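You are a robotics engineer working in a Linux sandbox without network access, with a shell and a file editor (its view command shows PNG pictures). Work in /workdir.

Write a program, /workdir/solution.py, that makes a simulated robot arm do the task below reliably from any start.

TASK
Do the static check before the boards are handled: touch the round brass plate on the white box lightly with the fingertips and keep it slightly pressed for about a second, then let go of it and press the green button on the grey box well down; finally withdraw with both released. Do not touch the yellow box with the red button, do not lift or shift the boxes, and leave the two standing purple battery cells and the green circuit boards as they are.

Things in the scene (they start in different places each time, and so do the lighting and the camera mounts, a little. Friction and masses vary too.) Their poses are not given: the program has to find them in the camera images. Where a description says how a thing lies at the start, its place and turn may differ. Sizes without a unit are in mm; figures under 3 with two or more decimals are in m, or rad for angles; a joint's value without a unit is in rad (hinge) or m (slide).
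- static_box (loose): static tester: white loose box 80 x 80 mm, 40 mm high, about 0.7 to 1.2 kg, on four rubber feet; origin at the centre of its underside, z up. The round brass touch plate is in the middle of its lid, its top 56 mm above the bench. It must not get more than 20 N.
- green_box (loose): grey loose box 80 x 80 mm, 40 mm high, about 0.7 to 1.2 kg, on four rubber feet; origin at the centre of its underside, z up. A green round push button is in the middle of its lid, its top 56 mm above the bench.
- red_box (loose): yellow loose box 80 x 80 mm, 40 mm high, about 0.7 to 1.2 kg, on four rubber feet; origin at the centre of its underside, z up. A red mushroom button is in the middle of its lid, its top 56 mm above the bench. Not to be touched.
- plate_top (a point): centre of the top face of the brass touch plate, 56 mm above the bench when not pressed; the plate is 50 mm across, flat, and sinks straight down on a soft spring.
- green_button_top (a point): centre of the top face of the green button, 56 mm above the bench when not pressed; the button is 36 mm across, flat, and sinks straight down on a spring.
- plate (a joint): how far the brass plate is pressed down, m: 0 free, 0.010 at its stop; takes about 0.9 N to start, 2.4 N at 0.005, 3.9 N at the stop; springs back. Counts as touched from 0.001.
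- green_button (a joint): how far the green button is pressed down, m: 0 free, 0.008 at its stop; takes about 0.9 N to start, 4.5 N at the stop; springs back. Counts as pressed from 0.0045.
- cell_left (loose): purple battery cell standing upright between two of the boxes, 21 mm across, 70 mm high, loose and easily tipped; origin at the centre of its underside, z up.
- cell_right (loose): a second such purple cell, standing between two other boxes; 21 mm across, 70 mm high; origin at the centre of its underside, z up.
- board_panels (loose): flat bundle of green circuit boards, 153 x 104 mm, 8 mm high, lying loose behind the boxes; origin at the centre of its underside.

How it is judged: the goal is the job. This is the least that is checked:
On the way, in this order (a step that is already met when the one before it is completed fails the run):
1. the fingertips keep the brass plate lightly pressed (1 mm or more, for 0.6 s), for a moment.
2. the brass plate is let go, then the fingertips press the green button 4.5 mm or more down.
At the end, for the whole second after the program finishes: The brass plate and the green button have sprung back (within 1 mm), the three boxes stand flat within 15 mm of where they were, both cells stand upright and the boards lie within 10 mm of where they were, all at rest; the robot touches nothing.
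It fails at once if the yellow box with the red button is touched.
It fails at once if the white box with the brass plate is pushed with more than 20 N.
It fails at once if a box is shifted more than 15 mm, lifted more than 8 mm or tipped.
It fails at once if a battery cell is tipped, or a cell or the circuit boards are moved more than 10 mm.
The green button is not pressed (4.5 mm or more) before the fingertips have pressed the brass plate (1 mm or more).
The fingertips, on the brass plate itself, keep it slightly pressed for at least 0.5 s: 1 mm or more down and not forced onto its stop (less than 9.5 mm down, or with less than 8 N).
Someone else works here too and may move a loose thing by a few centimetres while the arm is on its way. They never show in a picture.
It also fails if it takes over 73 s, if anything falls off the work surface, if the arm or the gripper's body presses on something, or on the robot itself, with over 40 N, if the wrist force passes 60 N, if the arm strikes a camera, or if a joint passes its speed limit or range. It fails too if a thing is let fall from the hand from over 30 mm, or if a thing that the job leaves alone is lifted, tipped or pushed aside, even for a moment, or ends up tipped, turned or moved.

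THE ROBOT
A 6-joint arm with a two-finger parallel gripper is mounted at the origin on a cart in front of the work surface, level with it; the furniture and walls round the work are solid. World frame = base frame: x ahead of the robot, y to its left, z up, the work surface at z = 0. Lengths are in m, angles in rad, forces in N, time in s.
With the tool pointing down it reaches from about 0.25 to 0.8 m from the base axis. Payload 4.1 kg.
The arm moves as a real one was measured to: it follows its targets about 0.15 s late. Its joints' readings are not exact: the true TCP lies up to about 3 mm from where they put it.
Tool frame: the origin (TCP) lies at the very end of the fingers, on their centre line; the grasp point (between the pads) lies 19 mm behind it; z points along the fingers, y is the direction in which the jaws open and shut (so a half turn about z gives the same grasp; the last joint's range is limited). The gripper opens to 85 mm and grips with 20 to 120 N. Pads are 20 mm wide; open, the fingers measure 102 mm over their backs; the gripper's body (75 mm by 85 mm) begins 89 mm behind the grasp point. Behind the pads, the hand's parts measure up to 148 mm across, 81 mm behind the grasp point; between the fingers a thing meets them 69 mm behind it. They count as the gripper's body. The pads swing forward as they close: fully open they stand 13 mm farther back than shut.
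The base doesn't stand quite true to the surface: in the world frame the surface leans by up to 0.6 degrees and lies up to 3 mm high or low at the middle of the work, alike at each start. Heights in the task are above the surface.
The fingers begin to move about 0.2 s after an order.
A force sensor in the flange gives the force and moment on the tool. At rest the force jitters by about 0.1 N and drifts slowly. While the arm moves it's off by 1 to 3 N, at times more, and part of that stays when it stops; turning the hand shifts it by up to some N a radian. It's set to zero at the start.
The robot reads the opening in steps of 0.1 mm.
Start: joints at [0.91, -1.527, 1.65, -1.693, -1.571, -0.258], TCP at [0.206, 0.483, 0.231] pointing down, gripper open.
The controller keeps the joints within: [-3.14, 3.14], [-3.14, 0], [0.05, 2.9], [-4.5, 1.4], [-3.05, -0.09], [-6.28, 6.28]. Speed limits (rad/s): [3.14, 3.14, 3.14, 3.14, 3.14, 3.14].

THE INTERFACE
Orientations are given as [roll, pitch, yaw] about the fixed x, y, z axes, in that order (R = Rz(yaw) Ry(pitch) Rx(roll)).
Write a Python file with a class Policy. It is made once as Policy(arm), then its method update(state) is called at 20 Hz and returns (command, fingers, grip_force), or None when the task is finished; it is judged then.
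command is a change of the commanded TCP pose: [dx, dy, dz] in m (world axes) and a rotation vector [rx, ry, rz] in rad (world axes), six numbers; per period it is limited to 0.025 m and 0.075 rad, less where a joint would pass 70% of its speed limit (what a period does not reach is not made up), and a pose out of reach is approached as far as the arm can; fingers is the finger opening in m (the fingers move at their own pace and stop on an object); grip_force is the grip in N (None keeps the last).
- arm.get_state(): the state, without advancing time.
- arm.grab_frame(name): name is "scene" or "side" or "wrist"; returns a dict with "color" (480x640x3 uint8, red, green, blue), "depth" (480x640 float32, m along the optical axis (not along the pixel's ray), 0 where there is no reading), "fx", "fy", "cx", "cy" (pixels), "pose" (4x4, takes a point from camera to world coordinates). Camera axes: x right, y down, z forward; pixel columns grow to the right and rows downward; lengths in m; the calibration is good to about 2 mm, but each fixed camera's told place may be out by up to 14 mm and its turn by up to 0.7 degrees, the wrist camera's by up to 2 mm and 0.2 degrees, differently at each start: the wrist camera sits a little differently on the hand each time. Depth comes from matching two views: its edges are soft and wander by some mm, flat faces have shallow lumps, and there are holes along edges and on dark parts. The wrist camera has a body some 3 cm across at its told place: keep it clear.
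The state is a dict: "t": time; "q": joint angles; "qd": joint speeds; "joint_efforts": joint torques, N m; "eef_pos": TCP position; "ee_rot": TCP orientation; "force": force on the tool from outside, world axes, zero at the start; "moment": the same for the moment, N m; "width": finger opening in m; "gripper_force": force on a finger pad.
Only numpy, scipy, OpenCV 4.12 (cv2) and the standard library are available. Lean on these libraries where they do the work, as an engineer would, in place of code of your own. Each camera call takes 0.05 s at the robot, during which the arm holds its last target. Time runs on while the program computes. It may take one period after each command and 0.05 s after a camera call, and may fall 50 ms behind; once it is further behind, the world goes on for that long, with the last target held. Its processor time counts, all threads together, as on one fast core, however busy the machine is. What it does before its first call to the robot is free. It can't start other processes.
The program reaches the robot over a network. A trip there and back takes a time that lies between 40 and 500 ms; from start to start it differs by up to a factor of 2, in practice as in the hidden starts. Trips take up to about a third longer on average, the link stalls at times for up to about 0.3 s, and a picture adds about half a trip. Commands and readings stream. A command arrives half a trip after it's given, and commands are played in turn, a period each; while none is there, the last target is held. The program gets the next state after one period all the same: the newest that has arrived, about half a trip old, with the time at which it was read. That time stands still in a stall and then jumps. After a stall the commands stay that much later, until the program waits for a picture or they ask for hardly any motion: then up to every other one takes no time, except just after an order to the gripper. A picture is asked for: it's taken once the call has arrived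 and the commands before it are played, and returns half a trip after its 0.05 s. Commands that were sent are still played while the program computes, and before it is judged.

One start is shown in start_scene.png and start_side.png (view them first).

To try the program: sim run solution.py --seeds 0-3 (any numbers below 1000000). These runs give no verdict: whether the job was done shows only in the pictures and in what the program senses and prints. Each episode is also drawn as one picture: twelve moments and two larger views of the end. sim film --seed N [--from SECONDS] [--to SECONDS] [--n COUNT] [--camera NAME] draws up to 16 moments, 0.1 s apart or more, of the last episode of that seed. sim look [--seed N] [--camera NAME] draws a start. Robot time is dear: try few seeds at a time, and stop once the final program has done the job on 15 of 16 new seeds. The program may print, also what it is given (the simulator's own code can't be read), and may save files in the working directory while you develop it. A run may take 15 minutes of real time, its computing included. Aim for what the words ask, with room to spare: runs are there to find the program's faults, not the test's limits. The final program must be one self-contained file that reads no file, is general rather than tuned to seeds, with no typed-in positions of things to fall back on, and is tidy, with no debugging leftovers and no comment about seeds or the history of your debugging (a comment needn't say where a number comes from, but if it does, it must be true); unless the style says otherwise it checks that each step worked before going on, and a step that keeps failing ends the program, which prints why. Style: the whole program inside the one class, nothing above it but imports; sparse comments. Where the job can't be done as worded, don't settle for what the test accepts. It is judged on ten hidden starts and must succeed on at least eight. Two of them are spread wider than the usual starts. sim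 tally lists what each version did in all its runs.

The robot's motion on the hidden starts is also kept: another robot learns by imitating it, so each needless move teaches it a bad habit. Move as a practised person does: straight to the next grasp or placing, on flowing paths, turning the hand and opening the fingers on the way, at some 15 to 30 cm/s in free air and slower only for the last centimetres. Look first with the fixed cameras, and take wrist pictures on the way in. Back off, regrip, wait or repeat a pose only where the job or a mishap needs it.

View /workdir/start_scene.png

View /workdir/start_side.png

```bash
cd /workdir; ls -la; sim --help; sim run --help; sim look --help; sim film --help; python3 -V; nproc
```

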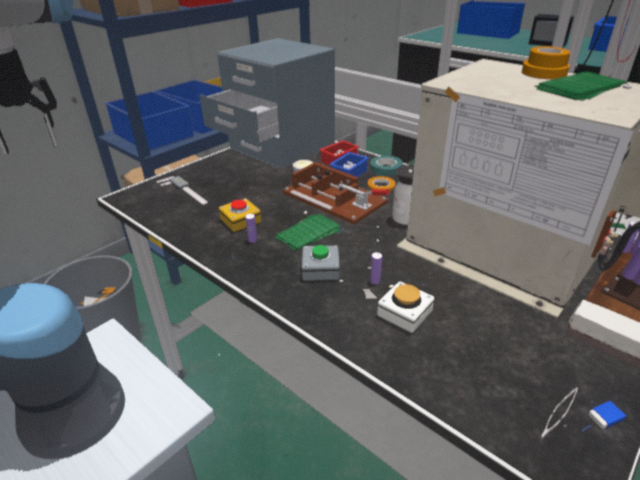

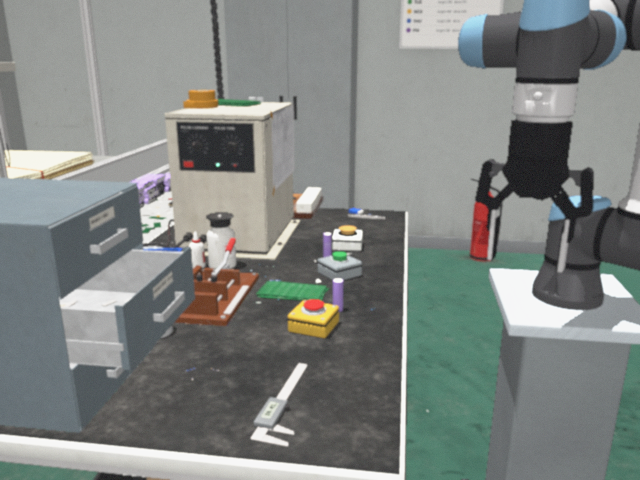

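```text
total 952
drwxr-xr-x  3 agent agent   4096 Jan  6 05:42 .
drwxr-xr-x 23 root  root    4096 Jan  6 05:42 ..
drwxr-xr-x  2 agent agent   4096 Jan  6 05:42 pics
-rw-r--r--  1 agent agent 487475 Jan  1  1970 start_scene.png
-rw-r--r--  1 agent agent 467268 Jan  1  1970 start_side.png
usage: sim [-h] {run,look,film,tally} ...

positional arguments:
  {run,look,film,tally}

options:
  -h, --help            show this help message and exit
usage: sim run [-h] [--seeds SEEDS] [--film] program

positional arguments:
  program

options:
  -h, --help     show this help message and exit
  --seeds SEEDS
  --film
usage: sim look [-h] [--seed SEED] [--camera CAMERA]

options:
  -h, --help       show this help message and exit
  --seed SEED
  --camera CAMERA
usage: sim film [-h] [--seed SEED] [--from START] [--to STOP] [--n N]
                [--camera CAMERA]

options:
  -h, --help       show this help message and exit
  --seed SEED
  --from START
  --to STOP
  --n N
  --camera CAMERA
Python 3.13.15
4
```

```bash
cd /workdir; mkdir -p data; cat > probe.py <<'E'
import numpy as np, pickle, time, glob
class Policy:
    def __init__(s, arm):
        s.arm=arm
    def update(s, st):
        print(st)
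        d={'st':st}
        for n in ('scene','side','wrist'):
            d[n]=s.arm.grab_frame(n); print(n, s.arm.get_state()['t'], d[n]['pose'].round(3), d[n]['fx'])
        pickle.dump(d,open('/workdir/data/s%d.pkl'%time.time_ns(),'wb'))
        return None
E
sim run probe.py --seeds 0-5; ls data pics; sim tally
```

```text
seed 0: ran (2.28 s)
  peaks (forces smoothed over 0.04 s; joint_speed as a share of its limit): {'wrist_N': 0.03, 'joint_speed': 0.0}
  printed:
    {'t': 0.0, 'q': array([ 0.909888, -1.527108,  1.649616, -1.6932  , -1.5708  , -0.25812 ]), 'qd': array([ 0.00037648, -0.00027324, -0.00073485, -0.0009227 , -0.00016963,
            0.00011566]), 'joint_efforts': array([ 1.91697771e-01, -2.47706118e+01, -2.29543557e+01, -2.56260177e+00,
            1.09755383e-02,  1.72302003e-02]), 'eef_pos': array([0.20579362, 0.48296359, 0.23115494]), 'ee_rot': array([-3.14156957e+00,  1.01808248e-04,  1.16800800e+00]), 'force': array([0., 0., 0.]), 'moment': array([-4.26964389e-05, -6.00752536e-04,  3.63401457e-04]), 'gripper_force': 0.0, 'width': 0.085412}
    scene 0.225 [[ 0.657 -0.441  0.611 -0.08 ]
     [-0.753 -0.357  0.553 -0.623]
     [-0.026 -0.824 -0.566  0.642]
     [ 0.     0.     0.     1.   ]] 465.04847414112885
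    side 0.5583 [[-0.99  -0.034  0.137  0.355]
     [-0.14   0.32  -0.937  1.255]
     [-0.012 -0.947 -0.322  0.507]
     [ 0.     0.     0.     1.   ]] 569.2084655179144
    wrist 0.875 [[ 0.92  -0.376 -0.11   0.225]
     [-0.392 -0.883 -0.258  0.566]
     [-0.     0.281 -0.96   0.42 ]
     [ 0.     0.     0.     1.   ]] 404.25554792887465
seed 1: ran (2.1 s)
  peaks (forces smoothed over 0.04 s; joint_speed as a share of its limit): {'wrist_N': 0.03, 'joint_speed': 0.0}
  printed:
    {'t': 0.0, 'q': array([ 0.9099  , -1.527096,  1.649604, -1.693212, -1.5708  , -0.258096]), 'qd': array([-0.00032729,  0.00022287, -0.00058475, -0.00054149,  0.00178873,
            0.00100365]), 'joint_efforts': array([  0.20099657, -24.82684165, -22.93313259,  -2.55623368,
             0.05836017,   0.04000973]), 'eef_pos': array([0.20579322, 0.482973  , 0.23115592]), 'ee_rot': array([-3.14157264e+00,  9.02062690e-05,  1.16799600e+00]), 'force': array([0., 0., 0.]), 'moment': array([0.00696306, 0.00464177, 0.00262376]), 'gripper_force': 0.0, 'width': 0.085412}
    scene 0.1917 [[ 0.666 -0.416  0.619 -0.06 ]
     [-0.746 -0.375  0.551 -0.602]
     [ 0.003 -0.829 -0.56   0.637]
     [ 0.     0.     0.     1.   ]] 465.04847414112885
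    side 0.4667 [[-0.993 -0.033  0.117  0.373]
     [-0.122  0.334 -0.935  1.259]
     [-0.009 -0.942 -0.336  0.531]
     [ 0.     0.     0.     1.   ]] 569.2084655179144
    wrist 0.7333 [[ 0.92  -0.376 -0.11   0.225]
     [-0.392 -0.883 -0.258  0.566]
     [-0.     0.281 -0.96   0.42 ]
     [ 0.     0.     0.     1.   ]] 404.25554792887465
seed 2: ran (2.13 s)
  peaks (forces smoothed over 0.04 s; joint_speed as a share of its limit): {'wrist_N': 0.03, 'joint_speed': 0.0}
  printed:
    {'t': 0.0, 'q': array([ 0.909912, -1.527096,  1.649604, -1.6932  , -1.570812, -0.258084]), 'qd': array([-0.0004542 , -0.00041254,  0.00093147, -0.00013195,  0.0012956 ,
           -0.00063266]), 'joint_efforts': array([ 1.91851815e-01, -2.48646400e+01, -2.29560314e+01, -2.56345661e+00,
            1.48664525e-02, -3.08103721e-02]), 'eef_pos': array([0.20578808, 0.48297028, 0.23115472]), 'ee_rot': array([-3.14158118e+00,  1.04871820e-04,  1.16799600e+00]), 'force': array([0., 0., 0.]), 'moment': array([-0.00010689,  0.00101158,  0.00076283]), 'gripper_force': 0.0, 'width': 0.085412}
    scene 0.2 [[ 0.669 -0.419  0.614 -0.087]
     [-0.743 -0.383  0.548 -0.617]
     [ 0.006 -0.823 -0.568  0.642]
     [ 0.     0.     0.     1.   ]] 465.04847414112885
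    side 0.4667 [[-0.99  -0.016  0.142  0.38 ]
     [-0.139  0.334 -0.932  1.259]
     [-0.032 -0.942 -0.333  0.528]
     [ 0.     0.     0.     1.   ]] 569.2084655179144
    wrist 0.75 [[ 0.92  -0.376 -0.11   0.225]
     [-0.392 -0.883 -0.258  0.566]
     [-0.     0.281 -0.96   0.42 ]
     [ 0.     0.     0.     1.   ]] 404.25554792887465
seed 3: ran (2.24 s)
  peaks (forces smoothed over 0.04 s; joint_speed as a share of its limit): {'wrist_N': 0.03, 'joint_speed': 0.0}
  printed:
    {'t': 0.0, 'q': array([ 0.909912, -1.527096,  1.649592, -1.6932  , -1.570776, -0.258096]), 'qd': array([-6.21798552e-04,  5.51952014e-04,  3.95674348e-04,  7.06352352e-05,
            4.77897554e-04, -3.93668391e-04]), 'joint_efforts': array([ 1.55962216e-01, -2.49281449e+01, -2.29656919e+01, -2.51534885e+00,
            3.51013279e-02, -6.07137102e-03]), 'eef_pos': array([0.20578194, 0.48298047, 0.23116058]), 'ee_rot': array([-3.14154943e+00,  8.40805070e-05,  1.16800800e+00]), 'force': array([0., 0., 0.]), 'moment': array([-0.00548163,  0.00085857,  0.00417879]), 'gripper_force': 0.0, 'width': 0.085412}
    scene 0.2167 [[ 0.695 -0.387  0.606 -0.075]
     [-0.718 -0.412  0.56  -0.603]
     [ 0.033 -0.825 -0.564  0.647]
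     [ 0.     0.     0.     1.   ]] 465.04847414112885
    side 0.5333 [[-0.987 -0.073  0.145  0.355]
     [-0.161  0.322 -0.933  1.26 ]
     [ 0.021 -0.944 -0.329  0.526]
     [ 0.     0.     0.     1.   ]] 569.2084655179144
    wrist 0.8417 [[ 0.92  -0.376 -0.11   0.225]
     [-0.392 -0.883 -0.258  0.566]
     [-0.     0.281 -0.96   0.42 ]
     [ 0.     0.     0.     1.   ]] 404.25554792887465
seed 4: ran (2.65 s)
  peaks (forces smoothed over 0.04 s; joint_speed as a share of its limit): {'wrist_N': 0.03, 'joint_speed': 0.0}
  printed:
    {'t': 0.0, 'q': array([ 0.9099  , -1.527096,  1.649604, -1.693188, -1.570788, -0.258096]), 'qd': array([-2.43660118e-04,  2.84457450e-04, -5.17217280e-06, -9.53409006e-04,
            2.09224692e-04,  3.57745081e-04]), 'joint_efforts': array([ 1.84373602e-01, -2.48979106e+01, -2.29658839e+01, -2.54645181e+00,
           -2.34821680e-02, -2.33872580e-02]), 'eef_pos': array([0.20578576, 0.48296943, 0.23115352]), 'ee_rot': array([-3.14155491e+00,  1.10348453e-04,  1.16799600e+00]), 'force': array([0., 0., 0.]), 'moment': array([ 0.0009724 , -0.00181871,  0.00851067]), 'gripper_force': 0.0, 'width': 0.085412}
    scene 0.3 [[ 0.664 -0.437  0.606 -0.069]
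     [-0.747 -0.399  0.532 -0.595]
     [ 0.009 -0.806 -0.591  0.665]
     [ 0.     0.     0.     1.   ]] 465.04847414112885
    side 0.7583 [[-0.986 -0.077  0.146  0.362]
     [-0.163  0.319 -0.933  1.257]
     [ 0.025 -0.944 -0.328  0.532]
     [ 0.     0.     0.     1.   ]] 569.2084655179144
    wrist 1.225 [[ 0.92  -0.376 -0.11   0.225]
     [-0.392 -0.883 -0.258  0.566]
     [-0.     0.281 -0.96   0.42 ]
     [ 0.     0.     0.     1.   ]] 404.25554792887465
seed 5: ran (2.46 s)
  peaks (forces smoothed over 0.04 s; joint_speed as a share of its limit): {'wrist_N': 0.03, 'joint_speed': 0.0}
  printed:
    {'t': 0.0, 'q': array([ 0.909912, -1.527108,  1.649604, -1.693212, -1.570788, -0.25812 ]), 'qd': array([ 1.44107420e-04,  1.11752694e-03, -2.11858168e-04, -1.40747379e-03,
            9.92601491e-04,  9.96601491e-05]), 'joint_efforts': array([ 1.88615107e-01, -2.49765017e+01, -2.30088337e+01, -2.52668779e+00,
           -3.49910895e-02,  2.00415197e-02]), 'eef_pos': array([0.205784  , 0.4829771 , 0.23116201]), 'ee_rot': array([-3.14156410e+00,  7.55401702e-05,  1.16803200e+00]), 'force': array([0., 0., 0.]), 'moment': array([-0.00819059, -0.00288072, -0.00069877]), 'gripper_force': 0.0, 'width': 0.085412}
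    scene 0.275 [[ 0.654 -0.417  0.631 -0.069]
     [-0.756 -0.357  0.548 -0.59 ]
     [-0.003 -0.836 -0.549  0.639]
     [ 0.     0.     0.     1.   ]] 465.04847414112885
    side 0.6417 [[-0.992 -0.017  0.124  0.379]
     [-0.122  0.339 -0.933  1.248]
     [-0.026 -0.941 -0.338  0.522]
     [ 0.     0.     0.     1.   ]] 569.2084655179144
    wrist 1.0417 [[ 0.92  -0.376 -0.11   0.225]
     [-0.392 -0.883 -0.258  0.566]
     [-0.     0.281 -0.96   0.42 ]
     [ 0.     0.     0.     1.   ]] 404.25554792887465
6 run
data:
s1799214170239168091.pkl
s1799214170481231848.pkl
s1799214170498217085.pkl
s1799214170686004877.pkl
s1799214175802182095.pkl
s1799214176204360268.pkl

pics:
version 1, probe.py: 6 runs, on seeds 0-5; peak wrist force 0 N, highest fall 0 mm, largest shift of a thing to be left alone 0 mm
The program as it stands hasn't run.
```

```bash
cd /workdir; cat > v.py <<'E'
import pickle,glob,numpy as np,cv2
D=[pickle.load(open(f,'rb')) for f in sorted(glob.glob('data/s*.pkl'))]
def cloud(f):
    v,u=np.mgrid[:480,:640];z=f['depth']
    P=np.stack([(u-f['cx'])/f['fx']*z,(v-f['cy'])/f['fy']*z,z],-1)
    return P@f['pose'][:3,:3].T+f['pose'][:3,3]
if __name__=='__main__':
  im=[cv2.resize(d['scene']['color'][150:380,180:500],None,fx=2,fy=2,interpolation=cv2.INTER_CUBIC) for d in D]
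  cv2.imwrite('a.png',np.vstack([np.hstack(im[:3]),np.hstack(im[3:6])])[...,::-1])
  d=D[0];rows=[]
  for n in('scene','side','wrist'):
    P=cloud(d[n]);h=cv2.applyColorMap(np.clip((P[...,2]+.02)/.12*255,0,255).astype('u1'),cv2.COLORMAP_JET);h[d[n]['depth']==0]=0
    rows.append(np.vstack([d[n]['color'][...,::-1],h]))
  cv2.imwrite('b.png',np.hstack(rows))
  T=np.zeros((700,500,3),'u1');Hm=np.zeros((700,500),'f4')
  for n in('scene','side'):
    P=cloud(d[n]);m=(d[n]['depth']>0)&(P[...,2]<.6)&(P[...,2]>-.03);p=P[m];c=d[n]['color'][m];o=np.argsort(p[:,2]);p=p[o];c=c[o]
    i=((0.7-p[:,1])/.002).astype(int);j=(p[:,0]/.002).astype(int);k=(i>=0)&(i<700)&(j>=0)&(j<500)
    T[i[k],j[k]]=c[k][:,::-1];np.maximum.at(Hm,(i[k],j[k]),p[k,2]+.03)
  cv2.imwrite('c.png',np.hstack([T,cv2.applyColorMap(np.clip(Hm/.45*255,0,255).astype('u1'),cv2.COLORMAP_JET)]))
E
python3 v.py
```

View /workdir/a.png

View /workdir/b.png

View /workdir/c.png

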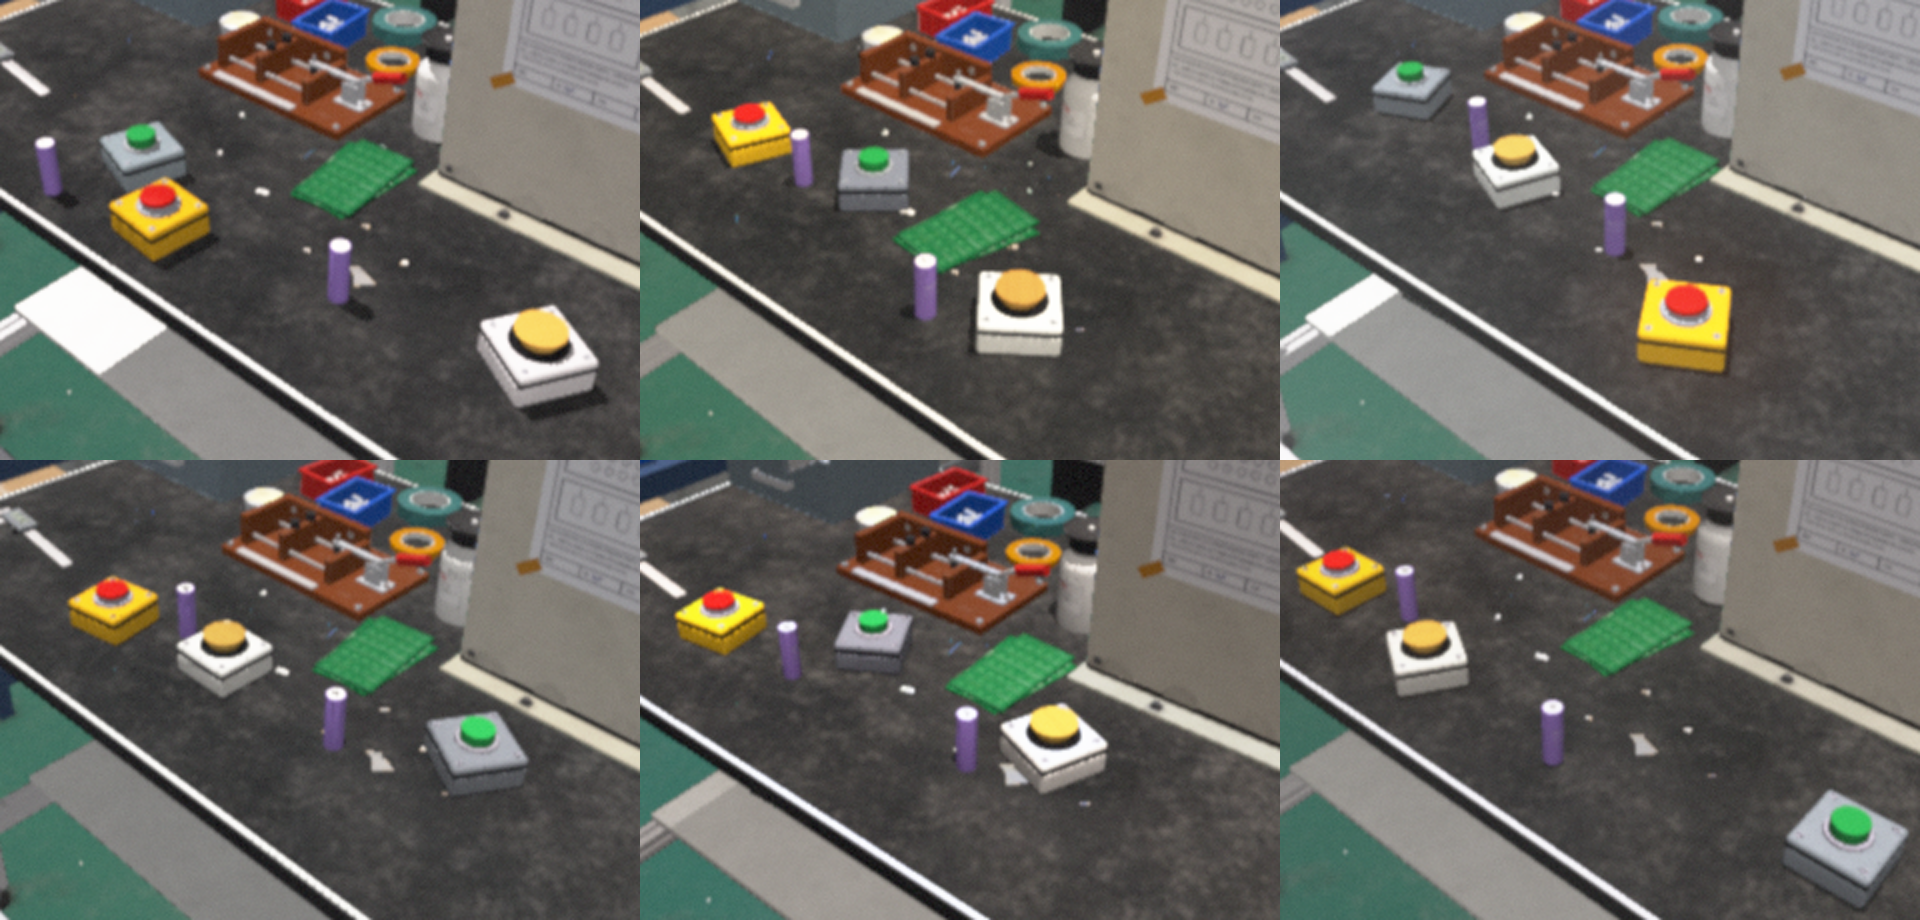

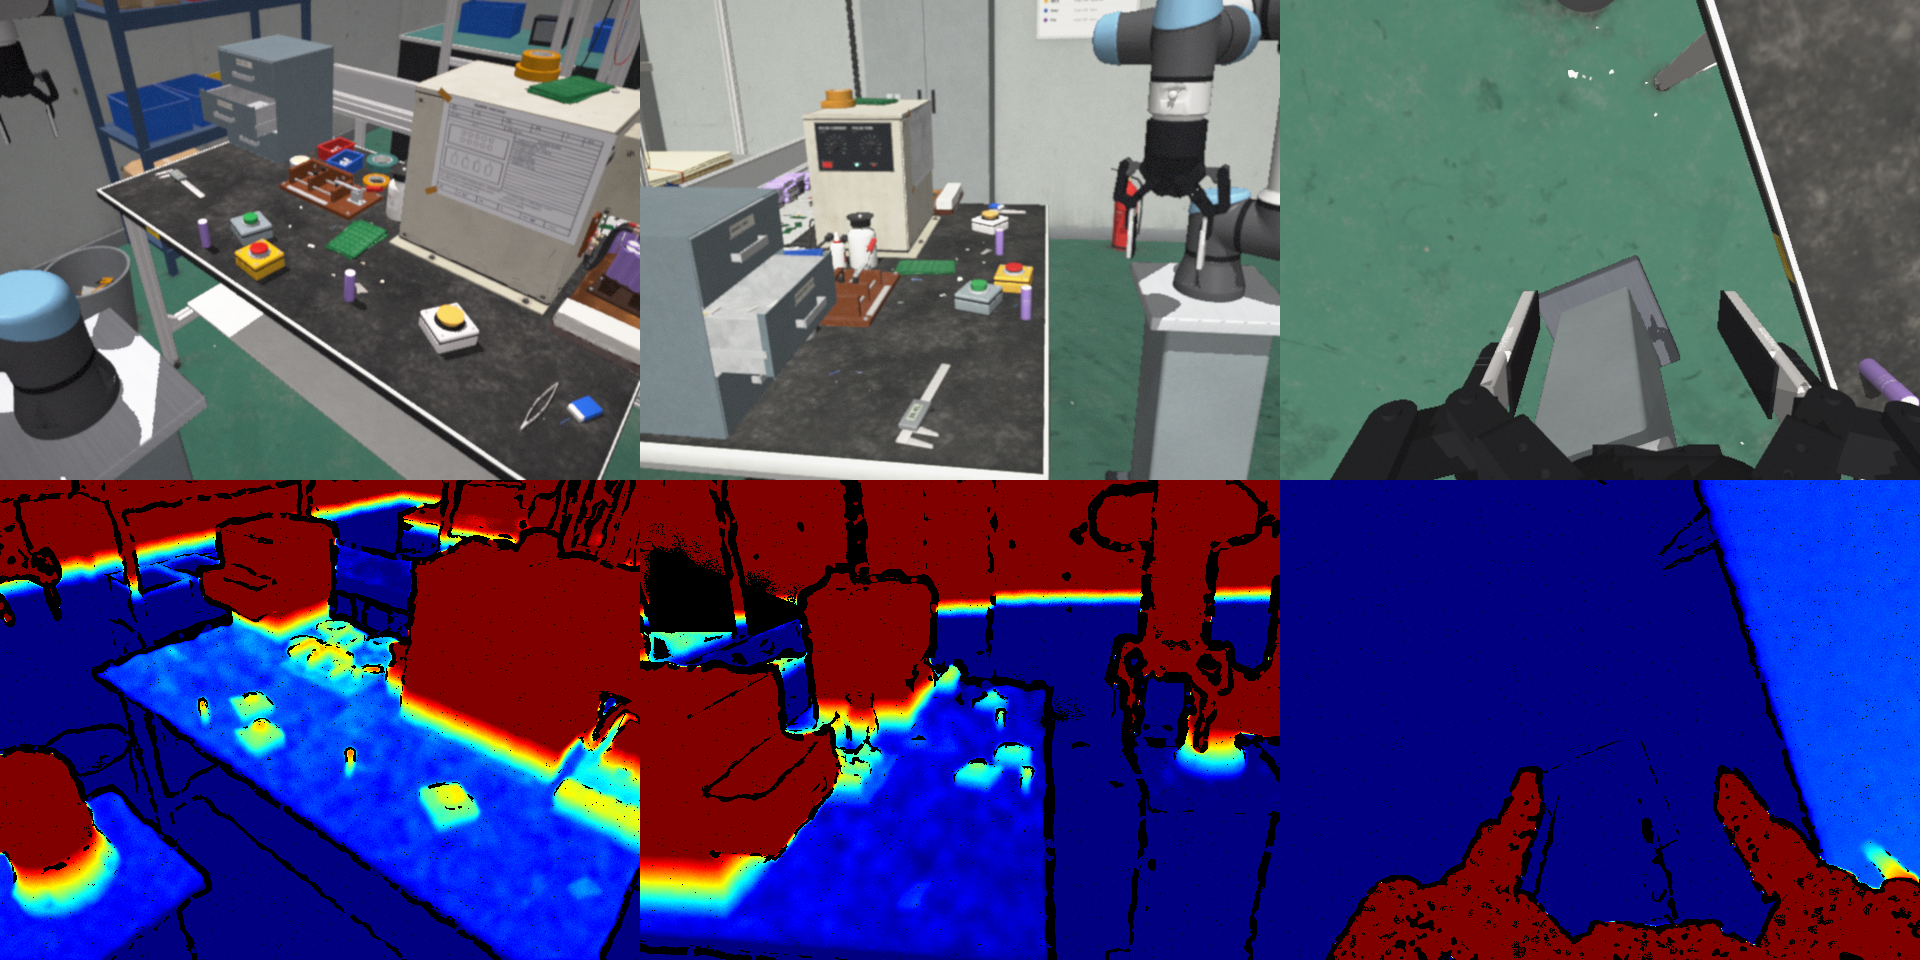

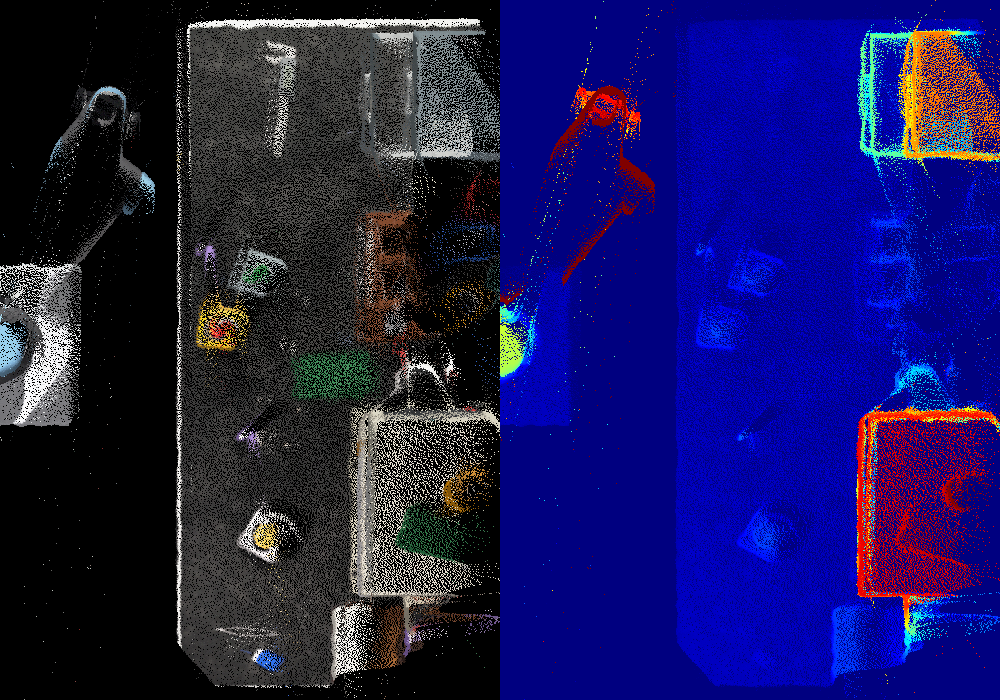

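```bash
cd /workdir; cat > v2.py <<'E'
from v import *
for i,d in enumerate(D):
  for n in('scene','side'):
    f=d[n];P=cloud(f);hsv=cv2.cvtColor(f['color'],cv2.COLOR_RGB2HSV)
    for k,(lo,hi) in dict(plate=((12,70,90),(32,255,255)),green=((55,110,60),(85,255,255))).items():
      m=cv2.inRange(hsv,lo,hi);N,L,S,C=cv2.connectedComponentsWithStats(m)
      for j in range(1,N):
        mm=(L==j)&(f['depth']>0)
        if mm.sum()<25:continue
        p=np.median(P[mm],0)
        if 0.0<p[2]<.1 and np.hypot(*p[:2])<1.1: print(i,n,k,S[j,4],p.round(3),np.median(hsv[mm],0),'area mm2 %.0f'%(S[j,4]*(np.median(f['depth'][mm])/f['fx']*1e3)**2))
E
python3 v2.py
```

```text
0 scene plate 276 [0.927 0.098 0.013] [ 17. 184. 202.] area mm2 2395
0 scene plate 1144 [0.416 0.02  0.03 ] [ 21. 210. 155.] area mm2 5450
0 scene plate 530 [ 0.782 -0.595  0.024] [ 12. 167. 131.] area mm2 1957
0 scene plate 490 [ 0.527 -0.374  0.052] [ 23. 149. 250.] area mm2 1619
0 scene green 133 [0.5   0.146 0.052] [ 68.  170.5 162.5] area mm2 761
0 scene green 1316 [ 0.658 -0.054  0.008] [ 70. 147. 139.] area mm2 7720
0 side plate 127 [ 0.55  -0.393  0.03 ] [ 19. 128. 215.] area mm2 1175
0 side plate 743 [0.453 0.074 0.018] [ 22. 164. 230.] area mm2 3796
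0 side green 147 [0.522 0.158 0.037] [ 67. 144. 162.] area mm2 662
1 scene plate 303 [0.937 0.089 0.014] [ 17. 188. 208.] area mm2 2539
1 scene plate 843 [0.535 0.222 0.027] [ 22. 211. 213.] area mm2 5301
1 scene plate 428 [ 0.505 -0.214  0.054] [ 20. 159. 243.] area mm2 1566
1 scene plate 433 [ 0.794 -0.59   0.025] [ 12. 170. 131.] area mm2 1544
1 scene green 146 [0.576 0.055 0.051] [ 67. 176. 182.] area mm2 789
1 scene green 1535 [ 0.596 -0.077  0.005] [ 69. 145. 140.] area mm2 7803
1 side plate 177 [ 0.497 -0.208  0.05 ] [ 17. 131. 207.] area mm2 1306
1 side plate 1390 [0.533 0.271 0.022] [ 21. 163. 212.] area mm2 5338
1 side green 593 [ 0.577 -0.071  0.01 ] [ 67. 123. 157.] area mm2 3810
2 scene plate 259 [0.936 0.086 0.02 ] [ 17. 169. 207.] area mm2 2231
2 scene plate 275 [0.552 0.032 0.065] [ 23. 140. 246.] area mm2 1464
2 scene plate 75 [0.359 0.356 0.003] [ 23. 152. 139.] area mm2 476
2 scene plate 1566 [ 0.444 -0.278  0.044] [ 22. 197. 237.] area mm2 5215
2 scene plate 334 [ 0.778 -0.599  0.036] [ 12. 155. 134.] area mm2 1192
2 scene green 95 [0.604 0.279 0.062] [ 68.  155.  146.5] area mm2 681
2 scene green 1176 [ 0.67  -0.087  0.02 ] [ 69. 130. 144.] area mm2 6665
2 side plate 677 [ 0.469 -0.221  0.01 ] [ 21. 165. 207.] area mm2 5057
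2 side plate 241 [0.56  0.06  0.036] [ 20. 121. 202.] area mm2 1252
2 side green 191 [0.607 0.306 0.036] [ 67. 143. 170.] area mm2 680
3 scene plate 281 [0.935 0.091 0.006] [ 18. 189. 201.] area mm2 2422
3 scene plate 880 [0.475 0.206 0.021] [ 21. 205. 146.] area mm2 5361
3 scene plate 275 [0.523 0.054 0.048] [ 21. 154. 234.] area mm2 1449
3 scene plate 32 [ 0.957 -0.539  0.027] [ 12. 166. 104.] area mm2 151
3 scene plate 27 [ 0.843 -0.533  0.033] [ 13. 170. 110.] area mm2 111
3 scene plate 429 [ 0.789 -0.58   0.028] [ 12.  164.5 124. ] area mm2 1550
3 scene green 1307 [ 0.672 -0.052  0.002] [ 70. 146. 141.] area mm2 7655
3 scene green 205 [ 0.587 -0.251  0.052] [ 68. 179. 212.] area mm2 827
3 side plate 235 [0.522 0.066 0.065] [ 21. 127. 237.] area mm2 1204
3 side plate 1153 [0.489 0.265 0.039] [ 21. 159. 175.] area mm2 4373
3 side green 73 [ 0.587 -0.245  0.071] [ 67. 142. 178.] area mm2 567
3 side green 675 [ 0.666 -0.03   0.029] [ 69. 122. 160.] area mm2 4154
4 scene plate 285 [0.926 0.088 0.011] [ 18.  188.5 200. ] area mm2 2392
4 scene plate 892 [0.489 0.238 0.025] [ 22. 210. 159.] area mm2 5474
4 scene plate 366 [ 0.57  -0.197  0.055] [ 26. 145. 252.] area mm2 1485
4 scene plate 29 [ 0.849 -0.535  0.031] [ 12. 168. 107.] area mm2 120
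4 scene plate 358 [ 0.79  -0.585  0.031] [ 12.  162.5 122. ] area mm2 1275
4 scene green 126 [0.6   0.081 0.049] [ 68. 180. 213.] area mm2 720
4 scene green 1377 [ 0.671 -0.074  0.008] [ 69. 149. 154.] area mm2 7618
4 side plate 173 [ 0.572 -0.191  0.047] [ 24. 120. 245.] area mm2 1245
4 side plate 1258 [0.508 0.303 0.026] [ 21. 156. 186.] area mm2 4419
4 side green 732 [ 0.679 -0.058  0.008] [ 68. 125. 179.] area mm2 4619
5 scene plate 292 [0.926 0.093 0.016] [ 17. 179. 190.] area mm2 2466
5 scene plate 837 [0.473 0.261 0.031] [ 21. 195. 135.] area mm2 5238
5 scene plate 304 [0.452 0.077 0.057] [ 22. 158. 244.] area mm2 1493
5 scene plate 32 [ 0.938 -0.542  0.036] [ 12. 172.  98.] area mm2 151
5 scene plate 485 [ 0.774 -0.597  0.036] [ 12. 169. 119.] area mm2 1743
5 scene green 1327 [ 0.659 -0.05   0.013] [ 69. 142. 141.] area mm2 7651
5 scene green 292 [ 0.511 -0.41   0.063] [ 68. 175. 195.] area mm2 877
5 side plate 263 [0.469 0.077 0.035] [ 22. 129. 238.] area mm2 1329
5 side plate 1296 [0.501 0.312 0.013] [ 21. 159. 178.] area mm2 4625
```

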